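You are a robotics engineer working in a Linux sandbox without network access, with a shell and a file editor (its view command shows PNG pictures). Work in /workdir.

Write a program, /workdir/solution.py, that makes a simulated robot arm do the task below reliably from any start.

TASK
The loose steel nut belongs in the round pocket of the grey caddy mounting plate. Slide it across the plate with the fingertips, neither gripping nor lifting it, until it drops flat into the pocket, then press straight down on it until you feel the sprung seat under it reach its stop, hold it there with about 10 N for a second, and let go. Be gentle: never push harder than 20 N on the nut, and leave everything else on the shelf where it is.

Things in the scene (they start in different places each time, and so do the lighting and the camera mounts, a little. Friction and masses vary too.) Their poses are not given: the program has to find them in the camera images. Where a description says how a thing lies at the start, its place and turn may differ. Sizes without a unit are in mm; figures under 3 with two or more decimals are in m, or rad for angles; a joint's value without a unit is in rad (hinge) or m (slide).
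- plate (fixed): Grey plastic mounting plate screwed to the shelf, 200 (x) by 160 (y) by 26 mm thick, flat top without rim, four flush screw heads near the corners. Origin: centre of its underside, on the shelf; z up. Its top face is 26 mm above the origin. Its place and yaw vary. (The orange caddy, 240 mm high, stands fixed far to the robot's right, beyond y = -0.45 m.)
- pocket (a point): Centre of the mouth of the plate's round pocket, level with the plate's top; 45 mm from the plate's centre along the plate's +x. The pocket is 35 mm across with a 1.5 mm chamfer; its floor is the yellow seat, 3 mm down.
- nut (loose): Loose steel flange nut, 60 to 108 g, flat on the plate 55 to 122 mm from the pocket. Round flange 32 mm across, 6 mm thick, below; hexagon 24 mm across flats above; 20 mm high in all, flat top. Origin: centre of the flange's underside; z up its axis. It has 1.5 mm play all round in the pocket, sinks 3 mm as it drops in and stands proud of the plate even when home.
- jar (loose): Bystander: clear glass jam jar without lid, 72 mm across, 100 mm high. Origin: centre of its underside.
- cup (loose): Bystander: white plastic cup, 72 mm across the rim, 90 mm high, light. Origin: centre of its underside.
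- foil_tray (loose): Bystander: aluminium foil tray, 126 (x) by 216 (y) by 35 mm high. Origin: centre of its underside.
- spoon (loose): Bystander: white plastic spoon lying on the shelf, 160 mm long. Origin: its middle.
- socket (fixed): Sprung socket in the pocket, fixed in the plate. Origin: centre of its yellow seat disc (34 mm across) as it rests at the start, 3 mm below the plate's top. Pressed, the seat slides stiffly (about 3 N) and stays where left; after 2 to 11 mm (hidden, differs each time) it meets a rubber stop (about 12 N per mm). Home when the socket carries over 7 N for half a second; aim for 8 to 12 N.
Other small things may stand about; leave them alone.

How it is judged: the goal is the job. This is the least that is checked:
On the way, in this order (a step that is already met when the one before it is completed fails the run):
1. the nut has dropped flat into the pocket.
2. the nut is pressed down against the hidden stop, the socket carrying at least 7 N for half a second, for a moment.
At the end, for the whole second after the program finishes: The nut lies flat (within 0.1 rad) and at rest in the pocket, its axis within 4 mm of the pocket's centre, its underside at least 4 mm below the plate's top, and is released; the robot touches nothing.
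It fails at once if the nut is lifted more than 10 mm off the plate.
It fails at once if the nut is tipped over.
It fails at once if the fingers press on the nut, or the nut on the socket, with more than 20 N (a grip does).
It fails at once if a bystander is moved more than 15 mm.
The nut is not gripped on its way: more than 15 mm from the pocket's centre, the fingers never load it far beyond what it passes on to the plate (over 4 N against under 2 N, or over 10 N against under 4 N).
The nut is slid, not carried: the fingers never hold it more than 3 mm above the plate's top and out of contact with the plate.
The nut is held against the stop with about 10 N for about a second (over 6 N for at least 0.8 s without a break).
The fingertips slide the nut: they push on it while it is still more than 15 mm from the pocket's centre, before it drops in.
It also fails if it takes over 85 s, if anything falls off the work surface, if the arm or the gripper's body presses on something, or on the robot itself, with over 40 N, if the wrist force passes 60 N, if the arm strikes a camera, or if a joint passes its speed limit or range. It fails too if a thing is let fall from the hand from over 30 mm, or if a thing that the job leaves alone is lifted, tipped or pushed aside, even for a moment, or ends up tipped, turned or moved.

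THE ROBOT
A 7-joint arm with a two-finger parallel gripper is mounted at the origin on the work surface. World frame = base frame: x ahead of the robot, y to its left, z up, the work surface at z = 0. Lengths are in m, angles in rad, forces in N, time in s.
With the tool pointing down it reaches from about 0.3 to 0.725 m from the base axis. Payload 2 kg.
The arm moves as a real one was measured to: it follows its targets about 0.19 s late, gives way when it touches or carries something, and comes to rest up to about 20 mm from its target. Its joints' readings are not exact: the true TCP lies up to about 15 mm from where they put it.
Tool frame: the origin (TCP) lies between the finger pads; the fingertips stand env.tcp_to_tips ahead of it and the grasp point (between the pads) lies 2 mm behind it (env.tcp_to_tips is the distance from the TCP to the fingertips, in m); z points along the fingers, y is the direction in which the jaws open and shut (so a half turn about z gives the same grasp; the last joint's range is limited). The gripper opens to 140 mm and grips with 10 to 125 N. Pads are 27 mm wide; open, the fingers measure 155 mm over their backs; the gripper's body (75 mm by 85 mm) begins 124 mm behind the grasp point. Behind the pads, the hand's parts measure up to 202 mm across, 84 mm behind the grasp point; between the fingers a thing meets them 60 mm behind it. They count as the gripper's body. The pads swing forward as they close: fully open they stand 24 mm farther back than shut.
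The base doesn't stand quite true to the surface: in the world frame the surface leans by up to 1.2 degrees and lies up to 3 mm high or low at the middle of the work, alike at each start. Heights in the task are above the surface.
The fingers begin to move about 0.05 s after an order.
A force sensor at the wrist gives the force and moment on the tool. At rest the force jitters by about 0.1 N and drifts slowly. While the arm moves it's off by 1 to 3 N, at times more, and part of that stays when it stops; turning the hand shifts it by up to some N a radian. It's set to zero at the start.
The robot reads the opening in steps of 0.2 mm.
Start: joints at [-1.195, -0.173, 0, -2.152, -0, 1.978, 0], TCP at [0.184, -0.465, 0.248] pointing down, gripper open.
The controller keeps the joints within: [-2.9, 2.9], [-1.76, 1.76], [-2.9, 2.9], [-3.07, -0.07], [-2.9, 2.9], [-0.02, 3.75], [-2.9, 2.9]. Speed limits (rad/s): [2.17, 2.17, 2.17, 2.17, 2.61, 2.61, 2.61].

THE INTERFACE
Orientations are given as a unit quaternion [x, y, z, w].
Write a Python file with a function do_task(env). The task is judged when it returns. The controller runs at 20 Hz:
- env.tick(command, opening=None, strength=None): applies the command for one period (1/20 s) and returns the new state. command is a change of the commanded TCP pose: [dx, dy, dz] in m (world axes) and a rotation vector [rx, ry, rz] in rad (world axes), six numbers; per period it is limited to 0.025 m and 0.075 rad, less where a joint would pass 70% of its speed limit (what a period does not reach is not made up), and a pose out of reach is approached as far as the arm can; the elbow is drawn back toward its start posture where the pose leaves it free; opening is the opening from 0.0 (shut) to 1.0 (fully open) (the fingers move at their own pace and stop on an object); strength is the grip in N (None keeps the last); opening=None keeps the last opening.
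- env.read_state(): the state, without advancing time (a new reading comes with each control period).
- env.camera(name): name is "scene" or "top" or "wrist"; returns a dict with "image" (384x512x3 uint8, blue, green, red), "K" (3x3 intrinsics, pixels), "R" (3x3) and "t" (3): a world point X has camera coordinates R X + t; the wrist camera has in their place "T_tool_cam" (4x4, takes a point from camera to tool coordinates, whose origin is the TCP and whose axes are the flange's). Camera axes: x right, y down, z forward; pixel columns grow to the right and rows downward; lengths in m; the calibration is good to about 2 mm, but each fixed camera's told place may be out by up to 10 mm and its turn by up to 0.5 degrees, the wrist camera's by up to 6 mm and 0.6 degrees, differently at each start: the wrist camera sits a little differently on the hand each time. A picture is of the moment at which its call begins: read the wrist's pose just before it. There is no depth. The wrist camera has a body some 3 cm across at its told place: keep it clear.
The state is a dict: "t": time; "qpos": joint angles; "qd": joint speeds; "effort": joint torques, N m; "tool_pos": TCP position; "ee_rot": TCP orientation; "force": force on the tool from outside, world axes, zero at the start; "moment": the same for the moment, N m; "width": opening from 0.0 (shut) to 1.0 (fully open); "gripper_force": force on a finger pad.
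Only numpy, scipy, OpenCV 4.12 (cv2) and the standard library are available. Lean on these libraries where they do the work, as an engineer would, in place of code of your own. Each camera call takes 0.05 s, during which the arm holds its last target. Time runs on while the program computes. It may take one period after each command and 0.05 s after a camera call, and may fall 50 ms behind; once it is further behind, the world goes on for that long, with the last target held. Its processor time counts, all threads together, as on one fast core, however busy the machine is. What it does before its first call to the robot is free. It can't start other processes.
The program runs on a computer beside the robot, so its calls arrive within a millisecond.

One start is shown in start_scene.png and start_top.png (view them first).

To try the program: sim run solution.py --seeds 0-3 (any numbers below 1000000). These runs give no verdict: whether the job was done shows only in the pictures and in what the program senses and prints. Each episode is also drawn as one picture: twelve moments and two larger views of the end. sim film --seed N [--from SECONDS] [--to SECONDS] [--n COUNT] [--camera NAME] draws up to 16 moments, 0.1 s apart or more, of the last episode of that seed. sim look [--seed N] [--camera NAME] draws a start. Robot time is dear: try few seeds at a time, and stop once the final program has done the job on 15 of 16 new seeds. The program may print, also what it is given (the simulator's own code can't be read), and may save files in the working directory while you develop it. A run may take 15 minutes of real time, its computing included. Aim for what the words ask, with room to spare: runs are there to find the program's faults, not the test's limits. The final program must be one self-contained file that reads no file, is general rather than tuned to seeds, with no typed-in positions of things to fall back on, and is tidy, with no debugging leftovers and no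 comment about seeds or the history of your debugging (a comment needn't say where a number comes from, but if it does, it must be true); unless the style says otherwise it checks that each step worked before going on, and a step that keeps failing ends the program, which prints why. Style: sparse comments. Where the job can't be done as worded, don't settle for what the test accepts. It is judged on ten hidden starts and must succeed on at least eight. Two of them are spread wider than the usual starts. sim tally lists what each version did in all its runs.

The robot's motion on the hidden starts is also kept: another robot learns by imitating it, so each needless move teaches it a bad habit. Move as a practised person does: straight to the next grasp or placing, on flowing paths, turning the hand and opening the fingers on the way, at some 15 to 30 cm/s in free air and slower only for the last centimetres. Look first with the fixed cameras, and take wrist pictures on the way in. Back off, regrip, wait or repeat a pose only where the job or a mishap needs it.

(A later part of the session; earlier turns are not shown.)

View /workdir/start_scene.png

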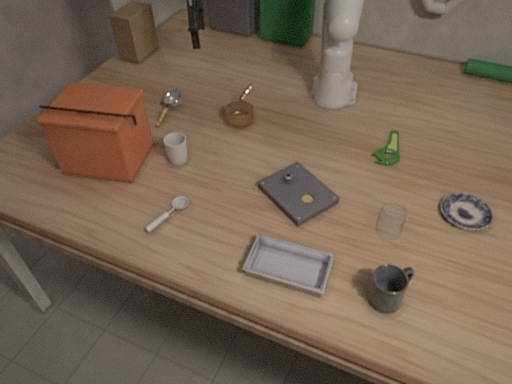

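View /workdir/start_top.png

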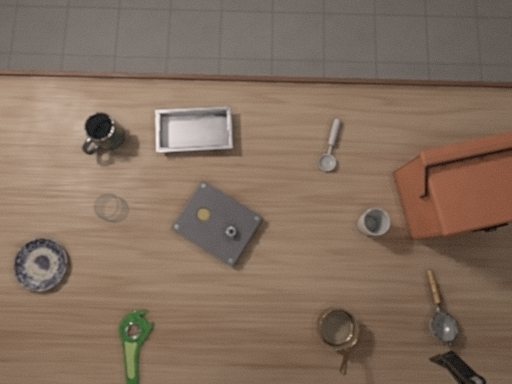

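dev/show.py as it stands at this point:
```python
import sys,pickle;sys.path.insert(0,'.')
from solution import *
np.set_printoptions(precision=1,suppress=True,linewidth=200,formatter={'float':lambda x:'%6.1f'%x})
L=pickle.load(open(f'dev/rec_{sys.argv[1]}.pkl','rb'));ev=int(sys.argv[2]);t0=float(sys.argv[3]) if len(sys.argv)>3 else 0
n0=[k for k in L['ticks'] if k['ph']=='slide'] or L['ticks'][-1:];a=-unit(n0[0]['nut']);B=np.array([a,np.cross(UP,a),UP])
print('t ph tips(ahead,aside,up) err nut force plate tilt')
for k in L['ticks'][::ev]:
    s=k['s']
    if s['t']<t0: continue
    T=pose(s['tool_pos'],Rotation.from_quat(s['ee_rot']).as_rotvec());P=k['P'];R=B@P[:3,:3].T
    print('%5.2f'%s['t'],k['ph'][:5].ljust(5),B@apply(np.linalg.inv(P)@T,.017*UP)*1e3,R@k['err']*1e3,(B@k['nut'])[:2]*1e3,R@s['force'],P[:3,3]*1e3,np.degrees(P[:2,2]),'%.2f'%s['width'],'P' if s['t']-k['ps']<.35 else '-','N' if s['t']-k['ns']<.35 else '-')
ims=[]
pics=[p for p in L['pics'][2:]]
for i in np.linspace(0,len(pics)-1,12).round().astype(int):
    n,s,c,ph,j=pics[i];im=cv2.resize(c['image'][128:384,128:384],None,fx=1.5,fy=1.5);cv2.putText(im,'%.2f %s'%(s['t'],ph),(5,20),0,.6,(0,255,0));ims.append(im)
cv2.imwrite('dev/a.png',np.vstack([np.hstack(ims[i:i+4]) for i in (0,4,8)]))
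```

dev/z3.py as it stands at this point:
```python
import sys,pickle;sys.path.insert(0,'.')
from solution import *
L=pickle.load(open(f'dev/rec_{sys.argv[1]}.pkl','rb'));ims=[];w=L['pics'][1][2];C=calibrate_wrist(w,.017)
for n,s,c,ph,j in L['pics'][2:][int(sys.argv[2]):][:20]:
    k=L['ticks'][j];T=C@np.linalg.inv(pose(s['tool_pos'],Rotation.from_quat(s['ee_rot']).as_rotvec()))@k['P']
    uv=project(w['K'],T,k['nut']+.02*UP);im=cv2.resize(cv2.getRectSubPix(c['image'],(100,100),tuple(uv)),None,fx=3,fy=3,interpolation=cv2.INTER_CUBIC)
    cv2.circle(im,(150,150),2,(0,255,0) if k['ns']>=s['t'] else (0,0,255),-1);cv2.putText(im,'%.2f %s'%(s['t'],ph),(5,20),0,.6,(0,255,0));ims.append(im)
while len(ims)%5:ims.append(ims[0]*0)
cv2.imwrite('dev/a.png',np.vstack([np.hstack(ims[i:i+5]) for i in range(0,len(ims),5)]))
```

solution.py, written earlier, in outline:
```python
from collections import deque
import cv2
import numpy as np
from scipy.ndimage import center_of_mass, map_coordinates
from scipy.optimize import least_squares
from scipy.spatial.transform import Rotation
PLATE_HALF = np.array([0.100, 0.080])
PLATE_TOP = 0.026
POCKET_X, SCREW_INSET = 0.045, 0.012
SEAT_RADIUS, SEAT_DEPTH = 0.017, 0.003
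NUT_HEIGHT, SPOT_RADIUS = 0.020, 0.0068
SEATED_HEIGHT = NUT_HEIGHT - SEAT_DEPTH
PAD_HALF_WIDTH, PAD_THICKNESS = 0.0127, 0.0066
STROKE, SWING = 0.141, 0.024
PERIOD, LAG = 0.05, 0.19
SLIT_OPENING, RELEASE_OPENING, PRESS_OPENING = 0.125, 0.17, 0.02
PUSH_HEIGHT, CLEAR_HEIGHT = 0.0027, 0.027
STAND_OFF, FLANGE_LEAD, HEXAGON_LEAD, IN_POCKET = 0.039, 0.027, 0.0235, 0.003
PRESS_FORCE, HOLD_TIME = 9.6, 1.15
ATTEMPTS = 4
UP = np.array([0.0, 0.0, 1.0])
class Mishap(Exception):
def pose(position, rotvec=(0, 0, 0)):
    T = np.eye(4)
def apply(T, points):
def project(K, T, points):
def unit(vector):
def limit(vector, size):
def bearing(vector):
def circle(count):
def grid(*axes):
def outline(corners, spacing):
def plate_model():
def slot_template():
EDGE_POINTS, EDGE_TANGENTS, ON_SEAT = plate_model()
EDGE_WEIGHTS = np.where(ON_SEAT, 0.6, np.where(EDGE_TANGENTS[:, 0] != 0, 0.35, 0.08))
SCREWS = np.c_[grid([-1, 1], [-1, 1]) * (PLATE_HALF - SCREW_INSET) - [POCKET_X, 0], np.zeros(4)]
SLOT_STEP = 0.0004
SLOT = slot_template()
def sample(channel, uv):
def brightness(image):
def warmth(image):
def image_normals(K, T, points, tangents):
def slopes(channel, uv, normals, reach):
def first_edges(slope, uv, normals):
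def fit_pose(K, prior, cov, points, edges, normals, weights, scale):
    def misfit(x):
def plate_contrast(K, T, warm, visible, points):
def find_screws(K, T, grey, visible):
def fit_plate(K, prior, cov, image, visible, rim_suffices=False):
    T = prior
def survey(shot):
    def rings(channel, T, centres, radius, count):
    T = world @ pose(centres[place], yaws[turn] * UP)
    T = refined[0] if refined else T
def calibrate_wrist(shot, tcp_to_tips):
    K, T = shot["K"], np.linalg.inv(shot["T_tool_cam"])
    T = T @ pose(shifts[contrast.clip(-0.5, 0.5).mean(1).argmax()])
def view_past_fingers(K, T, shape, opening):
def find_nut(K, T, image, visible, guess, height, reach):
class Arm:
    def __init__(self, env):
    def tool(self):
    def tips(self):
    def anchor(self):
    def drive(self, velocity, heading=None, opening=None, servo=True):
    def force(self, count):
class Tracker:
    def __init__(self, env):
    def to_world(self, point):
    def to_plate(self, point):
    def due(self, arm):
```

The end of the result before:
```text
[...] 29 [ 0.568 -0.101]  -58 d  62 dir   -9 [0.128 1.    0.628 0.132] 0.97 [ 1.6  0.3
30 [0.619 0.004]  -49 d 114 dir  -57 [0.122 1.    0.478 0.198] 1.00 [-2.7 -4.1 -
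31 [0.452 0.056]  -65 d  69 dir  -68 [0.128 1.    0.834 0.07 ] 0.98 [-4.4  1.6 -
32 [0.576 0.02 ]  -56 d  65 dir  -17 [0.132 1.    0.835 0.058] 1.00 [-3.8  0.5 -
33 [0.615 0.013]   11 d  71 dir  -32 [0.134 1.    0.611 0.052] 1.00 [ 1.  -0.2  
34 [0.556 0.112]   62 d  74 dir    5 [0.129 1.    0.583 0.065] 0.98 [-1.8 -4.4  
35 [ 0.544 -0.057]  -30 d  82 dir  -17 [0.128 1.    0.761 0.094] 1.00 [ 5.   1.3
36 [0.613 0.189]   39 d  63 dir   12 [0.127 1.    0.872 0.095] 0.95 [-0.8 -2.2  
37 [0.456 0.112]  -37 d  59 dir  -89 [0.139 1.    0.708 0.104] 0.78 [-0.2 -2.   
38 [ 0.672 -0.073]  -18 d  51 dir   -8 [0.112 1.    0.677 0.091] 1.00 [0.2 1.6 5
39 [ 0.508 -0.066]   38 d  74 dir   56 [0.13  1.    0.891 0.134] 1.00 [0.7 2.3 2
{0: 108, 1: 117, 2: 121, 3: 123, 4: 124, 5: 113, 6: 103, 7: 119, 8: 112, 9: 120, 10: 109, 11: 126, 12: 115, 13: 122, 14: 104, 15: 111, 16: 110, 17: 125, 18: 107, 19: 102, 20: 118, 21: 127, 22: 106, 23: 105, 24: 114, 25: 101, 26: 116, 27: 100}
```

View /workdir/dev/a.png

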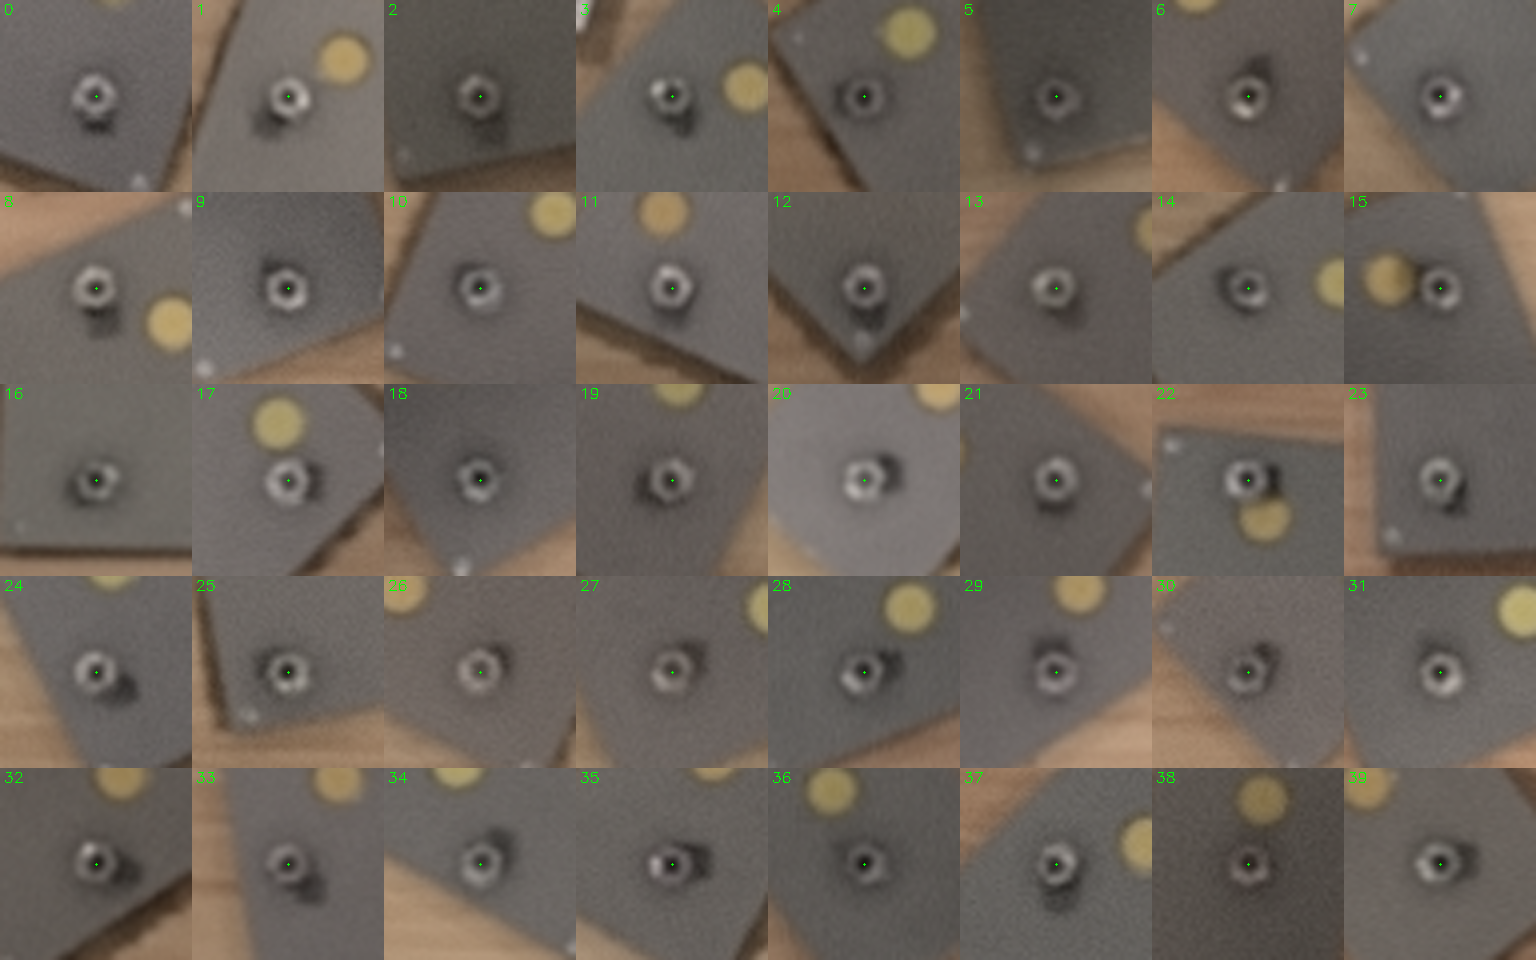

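```bash
cd /workdir; cat solution.py dev/wrap.py > dev/run.py; for s in 106 111 117 112 101 127; do sim run dev/run.py --seeds $s | grep -v -e drawn -e '^1 run' -e printed; done;  python3 dev/summ.py 14 15 16 17 18 19
```

View /workdir/dev/a.png

```text
seed 106: ran (12.85 s)
  peaks (forces smoothed over 0.04 s; joint_speed as a share of its limit): {'wrist_N': 10.69, 'joint_speed': 0.29}
    nut home: held at 9.6 N, its top 5.5 mm above the plate
    [('approach', 0.1), ('slide', 4.0), ('rise', 5.8), ('check_dropped', 6.3), ('settle_on_nut', 6.3), ('press', 8.0), ('let_go', 10.5)]
    rec 14
seed 111: ran (12.15 s)
  peaks (forces smoothed over 0.04 s; joint_speed as a share of its limit): {'wrist_N': 10.58, 'joint_speed': 0.49}
    nut home: held at 10.0 N, its top 14.4 mm above the plate
    [('approach', 0.1), ('slide', 3.3), ('rise', 5.5), ('check_dropped', 6.0), ('settle_on_nut', 6.0), ('press', 7.5), ('let_go', 9.8)]
    rec 15
seed 117: ran (13.6 s)
  peaks (forces smoothed over 0.04 s; joint_speed as a share of its limit): {'wrist_N': 9.92, 'joint_speed': 0.34}
    nut home: held at 9.4 N, its top 9.0 mm above the plate
    [('approach', 0.1), ('slide', 3.8), ('rise', 6.2), ('check_dropped', 6.8), ('settle_on_nut', 6.8), ('press', 8.2), ('let_go', 11.2)]
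    rec 16
seed 112: ran (13.25 s)
  peaks (forces smoothed over 0.04 s; joint_speed as a share of its limit): {'wrist_N': 9.94, 'joint_speed': 0.57}
    nut home: held at 9.3 N, its top 8.0 mm above the plate
    [('approach', 0.1), ('slide', 4.0), ('rise', 6.5), ('check_dropped', 7.1), ('settle_on_nut', 7.1), ('press', 8.7), ('let_go', 10.9)]
    rec 17
seed 101: ran (15.6 s)
  peaks (forces smoothed over 0.04 s; joint_speed as a share of its limit): {'wrist_N': 10.14, 'joint_speed': 0.26}
    nut home: held at 9.6 N, its top 8.4 mm above the plate
    [('approach', 0.1), ('slide', 4.2), ('rise', 8.0), ('check_dropped', 8.6), ('settle_on_nut', 8.6), ('press', 10.2), ('let_go', 13.2)]
    rec 18
seed 127: ran (13.55 s)
  peaks (forces smoothed over 0.04 s; joint_speed as a share of its limit): {'wrist_N': 11.5, 'joint_speed': 0.47}
    nut home: held at 10.0 N, its top 12.6 mm above the plate
    [('approach', 0.1), ('slide', 3.5), ('rise', 6.7), ('check_dropped', 7.2), ('settle_on_nut', 7.2), ('press', 8.8), ('let_go', 11.2)]
    rec 19
14 d 25 z[-1.0 2.9] Fxy 1.0 Fz 0.9 lat@12  0.2 blind 0.25/0.25 nut( 0.4  0.1) touch z 14.3 off 3.1 end z 5.5 Fmax 10.6 Fside 3.2 t>7N 1.50 t8-12 1.30 T 11.6
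15 d 35 z[0.5 2.0] Fxy 1.2 Fz 0.6 lat@12  0.4 blind 0.25/0.25 nut( 1.7 -0.4) touch z 16.1 off 2.9 end z 14.4 Fmax 10.4 Fside 2.8 t>7N 1.55 t8-12 1.05 T 10.8
16 d 53 z[1.7 3.9] Fxy 1.2 Fz 0.9 lat@12  0.0 blind 0.25/0.25 nut( 0.1 -0.1) touch z 16.9 off 0.2 end z 9.0 Fmax 9.3 Fside 1.5 t>7N 1.70 t8-12 1.25 T 12.3
17 d 57 z[0.2 3.3] Fxy 1.5 Fz 2.1 lat@12 -0.9 blind 0.25/0.50 nut( 0.7  0.5) touch z 16.0 off 5.7 end z 8.0 Fmax 9.2 Fside 3.8 t>7N 1.40 t8-12 1.15 T 11.9
18 d119 z[2.1 4.0] Fxy 1.7 Fz 1.4 lat@12  0.5 blind 0.25/0.75 nut( 0.8  0.0) touch z 16.5 off 0.2 end z 8.4 Fmax 10.2 Fside 1.4 t>7N 1.95 t8-12 1.60 T 14.3
19 d 85 z[1.6 3.2] Fxy 1.5 Fz 1.6 lat@12 -1.8 blind 0.25/0.25 nut( 1.3 -0.9) touch z 15.9 off 1.7 end z 12.6 Fmax 10.5 Fside 2.9 t>7N 1.35 t8-12 1.15 T 12.2
```

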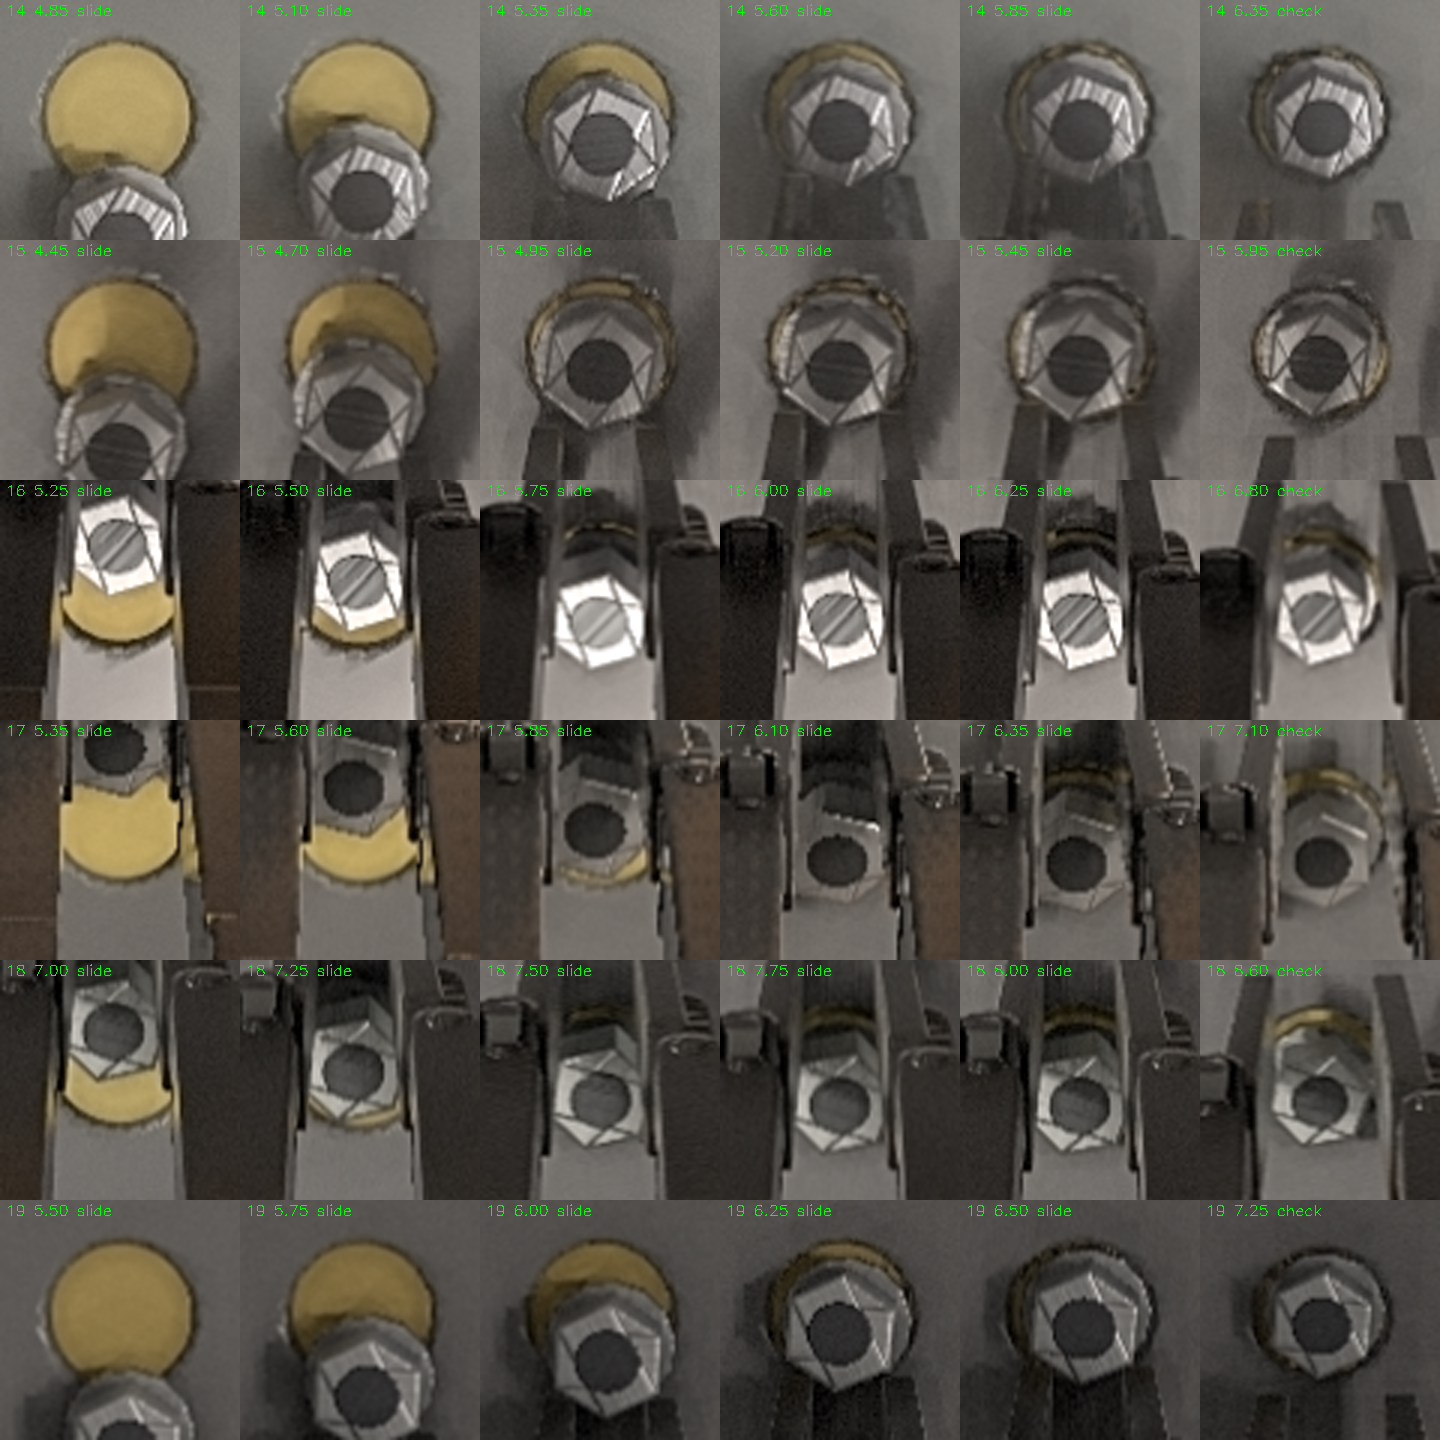

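```bash
cd /workdir; python3 dev/show.py 17 2 6.4 | awk '$1<9' | cut -c1-110; python3 dev/show.py 14 2 3.4 | awk '$1<8.3' | cut -c1-150; python3 dev/det.py 16 17 18; python3 dev/z3.py 18 3; cat > dev/pad.py <<'E'
import sys,pickle,glob;sys.path.insert(0,'.')
import solution as S
from solution import *
fp=S.fit_pose
def spy(K,pr,cov,p,e,n,w,sc):
    global O;r=fp(K,pr,cov,p,e,n,w,sc);O=(e,r[2]);return r
S.fit_pose=spy;F=sorted(glob.glob('dev/sn*_*.pkl'));ims=[]
for i in (22,37,17,7,21,0):
    w=pickle.load(open(F[i],'rb'))['wrist'];calibrate_wrist(w,.017);im=cv2.resize(w['image'],None,fx=4,fy=4,interpolation=cv2.INTER_CUBIC)
    for e,m in zip(*O):cv2.circle(im,tuple(((e+.5)*4).astype(int)),2,(0,255,0) if m<.6 else (0,0,255),-1)
    ims.append(np.hstack([im[840:1240,340:700],im[840:1240,1380:1740]]))
cv2.imwrite('dev/b.png',np.vstack([np.hstack(ims[i:i+2]) for i in (0,2,4)]))
E
python3 dev/pad.py
```

View /workdir/dev/a.png

View /workdir/dev/b.png

```text
 6.45 slide [ -24.7   -0.3    3.0] [  -0.1    0.2   -0.4] [  -1.2   -0.6] [   0.4   -0.0    0.1] [ 631.2  -21.
 6.55 slide [ -23.7   -0.2    3.0] [  -0.2    0.2   -0.5] [  -1.2   -0.6] [   0.1    0.3    0.6] [ 631.2  -21.
 6.65 rise  [ -23.3   -0.0    3.0] [  -0.2   -0.2    0.0] [  -1.2   -0.6] [  -0.0    0.1   -0.2] [ 631.2  -21.
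 6.75 rise  [ -23.5    0.1    3.6] [  -0.6   -0.2    0.5] [  -1.2   -0.6] [   0.3    0.4   -0.8] [ 631.2  -21.
 6.85 rise  [ -25.4    0.9    6.7] [  -0.4   -0.7    1.9] [  -1.2   -0.6] [   1.0    0.7   -0.2] [ 631.2  -21.
 6.95 rise  [ -28.2    2.7   12.5] [   0.9   -2.1    2.6] [  -1.2   -0.6] [  -0.3    0.1    0.1] [ 631.2  -21.
 7.05 rise  [ -29.7    3.6   18.9] [   2.4   -3.7    1.5] [  -1.2   -0.6] [   0.0    1.4    0.6] [ 631.2  -21.
 7.20 settl [ -28.5    2.4   24.4] [   1.9   -3.4   -1.2] [   0.7    0.5] [  -0.3    0.0    0.9] [ 631.3  -21.
 7.30 settl [ -26.5    1.3   25.2] [   1.2   -2.1   -1.2] [   0.7    0.5] [  -0.3   -0.0    0.6] [ 631.3  -21.
 7.40 settl [ -21.6    0.7   24.7] [   1.1   -1.1    0.0] [   0.7    0.5] [  -0.3    0.1    0.2] [ 631.3  -21.
 7.50 settl [ -14.9    1.2   24.6] [   0.6   -0.9    1.1] [   0.7    0.5] [   0.4    1.0    0.3] [ 631.3  -21.
 7.60 settl [  -9.0    1.8   25.3] [  -0.4   -1.4    1.1] [   0.7    0.5] [   1.2    0.9   -0.9] [ 631.3  -21.
 7.70 settl [  -5.5    1.3   26.2] [  -0.7   -1.4    0.5] [   0.7    0.5] [   0.6    0.6    0.3] [ 631.3  -21.
 7.80 settl [  -3.5    0.1   26.4] [  -0.3   -0.4   -0.2] [   0.7    0.5] [   0.3   -0.1    0.8] [ 631.3  -21.
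 7.90 settl [  -1.8   -1.1   25.4] [  -0.0    1.0   -0.6] [   0.7    0.5] [   0.5    0.5    0.3] [ 631.3  -21.
 8.00 settl [  -0.0   -1.7   24.4] [  -0.6    2.0   -0.9] [   0.7    0.5] [   0.3    0.1    0.2] [ 631.3  -21.
 8.10 settl [   1.2   -1.9   23.9] [  -1.4    2.3   -1.7] [   0.7    0.5] [   0.7    0.3    0.1] [ 631.3  -21.
 8.20 settl [   1.7   -2.3   23.5] [  -1.7    2.6   -2.7] [   0.7    0.5] [   0.4    0.2    0.1] [ 631.3  -21.
 8.30 settl [   2.0   -2.9   22.8] [  -1.7    3.2   -3.6] [   0.7    0.5] [   0.4    0.4   -0.0] [ 631.3  -21.
 8.40 settl [   2.5   -3.6   21.2] [  -1.8    3.7   -3.9] [   0.7    0.5] [  -0.0    0.1    0.3] [ 631.3  -21.
 8.50 settl [   3.4   -4.6   18.6] [  -2.4    4.6   -3.1] [   0.7    0.5] [   0.6    0.5   -0.0] [ 631.3  -21.
 8.60 settl [   3.8   -5.3   16.3] [  -3.1    5.7   -1.8] [   0.7    0.5] [   0.9    0.1    2.2] [ 631.3  -21.
 8.70 press [   3.3   -4.5   16.0] [  -3.0    5.5   -2.0] [   0.7    0.5] [   0.6   -0.4    1.8] [ 631.3  -21.
 8.80 press [   2.5   -4.1   15.6] [  -2.1    4.7   -3.2] [   0.7    0.5] [   1.3   -1.3    3.5] [ 631.3  -21.
 8.90 press [   2.6   -4.2   14.5] [  -1.9    4.7   -3.9] [   0.7    0.5] [   0.7   -0.2    3.3] [ 631.3  -21.
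 3.50 appro [ -67.0    3.1   31.0] [   2.5    0.6    4.1] [ -25.8    0.2] [   1.0    0.8   -0.6] [ 550.7   18.4   30.5] [  -1.9    1.2] 0.12 P N
 3.60 appro [ -67.0    4.5   25.4] [   1.9   -1.3    3.6] [ -25.8    0.2] [   2.0    0.8    0.0] [ 550.7   18.4   30.5] [  -1.9    1.2] 0.12 P N
 3.75 appro [ -68.7    4.6   20.9] [   2.9   -3.3   -0.5] [ -25.9    0.0] [   1.8    0.1    0.8] [ 550.4   18.8   30.5] [  -1.9    1.2] 0.12 P N
 3.85 appro [ -69.4    2.4   16.8] [   4.2   -2.2   -2.3] [ -25.9    0.0] [   1.6    1.2    0.1] [ 550.4   18.8   30.5] [  -1.9    1.2] 0.12 P N
 4.00 appro [ -67.0    0.8    8.8] [   2.9   -0.2   -0.1] [ -25.4    0.0] [   1.9    0.9   -1.1] [ 550.2   19.1   30.4] [  -1.9    1.2] 0.12 P N
 4.10 slide [ -65.5    1.4    5.9] [   1.2   -0.5    1.2] [ -25.4    0.0] [   2.3    0.8   -0.3] [ 550.2   19.1   30.4] [  -1.9    1.2] 0.12 P N
 4.25 slide [ -65.4    2.5    5.0] [   0.8   -2.3   -0.2] [ -26.1    0.2] [   1.7    1.2    0.8] [ 550.1   19.1   30.4] [  -1.9    1.2] 0.12 P N
 4.35 slide [ -65.6    1.8    4.0] [   1.5   -2.2   -0.9] [ -26.1    0.2] [   1.6    1.2    1.0] [ 550.1   19.1   30.4] [  -1.9    1.2] 0.12 P N
 4.50 slide [ -63.9    0.9    0.9] [   1.6   -0.9    1.3] [ -25.5   -0.4] [   1.3    0.6   -0.4] [ 550.1   19.2   30.3] [  -1.9    1.1] 0.12 P N
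 4.60 slide [ -62.2    1.4   -0.6] [   1.6   -0.8    3.1] [ -25.5   -0.4] [   1.6    0.6   -0.5] [ 550.1   19.2   30.3] [  -1.9    1.1] 0.12 P N
 4.75 slide [ -59.3    3.1   -1.0] [   2.4   -2.6    4.0] [ -25.7   -0.1] [   1.7    1.5   -0.1] [ 550.1   19.2   30.4] [  -1.9    1.2] 0.12 P N
 4.85 slide [ -55.9    3.1   -0.3] [   3.0   -3.2    3.5] [ -25.7   -0.1] [   1.3    1.3    0.8] [ 550.1   19.2   30.4] [  -1.9    1.2] 0.12 P N
 5.00 slide [ -48.8    1.3    1.1] [   2.3   -2.0    2.2] [ -25.7   -0.3] [   1.5    0.8    0.9] [ 550.2   19.1   30.3] [  -1.9    1.2] 0.12 P N
 5.10 slide [ -43.8    0.8    1.8] [   2.0   -1.0    1.3] [ -25.7   -0.3] [   1.1    1.2   -0.2] [ 550.2   19.1   30.3] [  -1.9    1.2] 0.12 P N
 5.25 slide [ -36.6    0.8    2.3] [   0.6   -1.1    0.5] [ -16.2    0.2] [   2.0    0.5    0.5] [ 550.4   18.8   30.4] [  -1.9    1.1] 0.12 P N
 5.35 slide [ -33.0    0.7    2.7] [  -0.1   -1.2    0.1] [ -16.2    0.2] [   1.3    0.9   -0.0] [ 550.4   18.8   30.4] [  -1.9    1.1] 0.12 P N
 5.50 slide [ -29.0   -0.5    2.8] [  -0.7   -0.3   -0.2] [  -2.7    0.0] [   2.1    0.6   -0.0] [ 550.6   18.5   30.6] [  -1.8    1.1] 0.12 P N
 5.60 slide [ -27.2   -0.7    2.8] [  -0.6    0.2   -0.3] [  -2.7    0.0] [   1.8    0.5    0.0] [ 550.6   18.5   30.6] [  -1.8    1.1] 0.12 P N
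 5.75 slide [ -24.7   -0.3    2.7] [  -0.9    0.1   -0.1] [   0.6    0.4] [   1.6    0.4    0.5] [ 550.6   18.3   30.6] [  -1.8    1.2] 0.12 P N
 5.85 slide [ -23.7   -0.0    2.8] [  -1.0   -0.2   -0.1] [   0.6    0.4] [   1.7    1.0    0.4] [ 550.6   18.3   30.6] [  -1.8    1.2] 0.12 P N
 6.00 rise  [ -23.3   -0.3    3.0] [  -0.5    0.0    0.5] [   0.9    0.1] [   2.1    1.0    0.1] [ 550.6   18.2   30.6] [  -1.8    1.2] 0.17 P N
 6.10 rise  [ -24.8   -0.5    5.3] [  -0.7    0.2    2.1] [   0.9    0.1] [   1.8    0.9   -1.1] [ 550.6   18.2   30.6] [  -1.8    1.2] 0.17 P N
 6.20 rise  [ -27.8   -0.2   10.9] [   0.5    0.1    2.8] [   0.9    0.1] [   1.4    1.3   -0.4] [ 550.6   18.2   30.6] [  -1.8    1.2] 0.17 - -
 6.30 rise  [ -29.7    0.3   17.6] [   2.4   -0.4    1.5] [   0.9    0.1] [   1.8    1.0    0.8] [ 550.6   18.2   30.6] [  -1.8    1.2] 0.17 - -
 6.45 settl [ -30.0    0.8   24.8] [   2.8   -1.0   -1.5] [   0.4    0.1] [   2.0    1.1    0.3] [ 550.7   18.2   30.7] [  -1.8    1.1] 0.17 P N
 6.55 settl [ -29.0    0.8   26.2] [   3.2   -1.2   -2.2] [   0.4    0.1] [   1.3    0.6    0.2] [ 550.7   18.2   30.7] [  -1.8    1.1] 0.03 P N
 6.65 settl [ -23.6    0.4   25.0] [   3.3   -0.8   -0.7] [   0.4    0.1] [   1.8    0.8    0.9] [ 550.7   18.2   30.7] [  -1.8    1.1] 0.02 P N
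 6.75 settl [ -16.1    0.5   24.1] [   1.9   -0.5    1.3] [   0.4    0.1] [   1.2    0.9   -0.4] [ 550.7   18.2   30.7] [  -1.8    1.1] 0.02 - -
 6.85 settl [ -10.3    1.2   25.2] [   0.5   -0.9    1.6] [   0.4    0.1] [   2.0    1.2    0.4] [ 550.7   18.2   30.7] [  -1.8    1.1] 0.02 - -
 6.95 settl [  -6.5    1.2   27.0] [   0.4   -1.3    0.1] [   0.4    0.1] [   1.5    1.0    0.4] [ 550.7   18.2   30.7] [  -1.8    1.1] 0.02 - -
 7.05 settl [  -2.9    0.1   27.4] [  -0.1   -0.7   -1.3] [   0.4    0.1] [   1.9    1.0    0.0] [ 550.7   18.2   30.7] [  -1.8    1.1] 0.02 - -
 7.15 settl [   0.5   -1.2   26.1] [  -1.9    0.7   -1.5] [   0.4    0.1] [   2.5    0.8    0.4] [ 550.7   18.2   30.7] [  -1.8    1.1] 0.02 - -
 7.25 settl [   2.5   -1.5   24.8] [  -3.4    1.6   -1.4] [   0.4    0.1] [   2.2    0.4    0.4] [ 550.7   18.2   30.7] [  -1.8    1.1] 0.02 - -
 7.35 settl [   3.0   -1.0   24.5] [  -3.8    1.4   -2.1] [   0.4    0.1] [   1.9    0.5    0.3] [ 550.7   18.2   30.7] [  -1.8    1.1] 0.02 - -
 7.45 settl [   3.4   -0.9   24.3] [  -3.6    0.9   -3.4] [   0.4    0.1] [   1.4    0.8    0.5] [ 550.7   18.2   30.7] [  -1.8    1.1] 0.02 - -
 7.55 settl [   4.0   -1.4   23.2] [  -3.9    1.3   -4.2] [   0.4    0.1] [   1.4    0.6    0.4] [ 550.7   18.2   30.7] [  -1.8    1.1] 0.02 - -
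 7.65 settl [   3.8   -1.6   21.2] [  -3.9    1.7   -4.1] [   0.4    0.1] [   1.5    0.9    0.3] [ 550.7   18.2   30.7] [  -1.8    1.1] 0.02 - -
 7.75 settl [   3.4   -1.4   18.4] [  -3.3    1.6   -3.0] [   0.4    0.1] [   1.1    0.5    0.2] [ 550.7   18.2   30.7] [  -1.8    1.1] 0.02 - -
 7.85 settl [   3.4   -1.1   15.7] [  -3.1    1.4   -1.6] [   0.4    0.1] [   2.1    0.7    0.2] [ 550.7   18.2   30.7] [  -1.8    1.1] 0.02 - -
 7.95 settl [   3.3   -1.0   14.3] [  -3.0    1.1   -0.7] [   0.4    0.1] [   2.3    0.5    1.9] [ 550.7   18.2   30.7] [  -1.8    1.1] 0.02 - -
 8.05 press [   3.2   -1.0   14.3] [  -2.9    1.2   -1.6] [   0.4    0.1] [   2.3    0.5    2.4] [ 550.7   18.2   30.7] [  -1.8    1.1] 0.02 - -
 8.15 press [   2.9   -0.9   13.9] [  -2.7    1.1   -3.0] [   0.4    0.1] [   2.0    0.4    2.8] [ 550.7   18.2   30.7] [  -1.8    1.1] 0.02 - -
 8.25 press [   2.7   -0.9   12.9] [  -2.3    0.9   -4.0] [   0.4    0.1] [   2.5    0.1    2.9] [ 550.7   18.2   30.7] [  -1.8    1.1] 0.02 - -
16 16 true min [0.28 0.84 0.78 0.8 ] p20 [0.34 0.86 0.84 0.85] med [0.37 0.91 0.87 0.9 ] false max [0.33 0.87 0.54 0.65]
17 16 true min [0.4  0.92 0.7  0.75] p20 [0.41 0.97 0.92 0.92] med [0.48 1.   1.   1.  ] false max [0.25 0.85 0.56 0.63]
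18 21 true min [ 0.11  0.55 -0.51 -0.49] p20 [0.45 0.99 0.75 0.77] med [0.47 1.   0.82 0.88] false max [0.47 1.   0.66 0.72]
```

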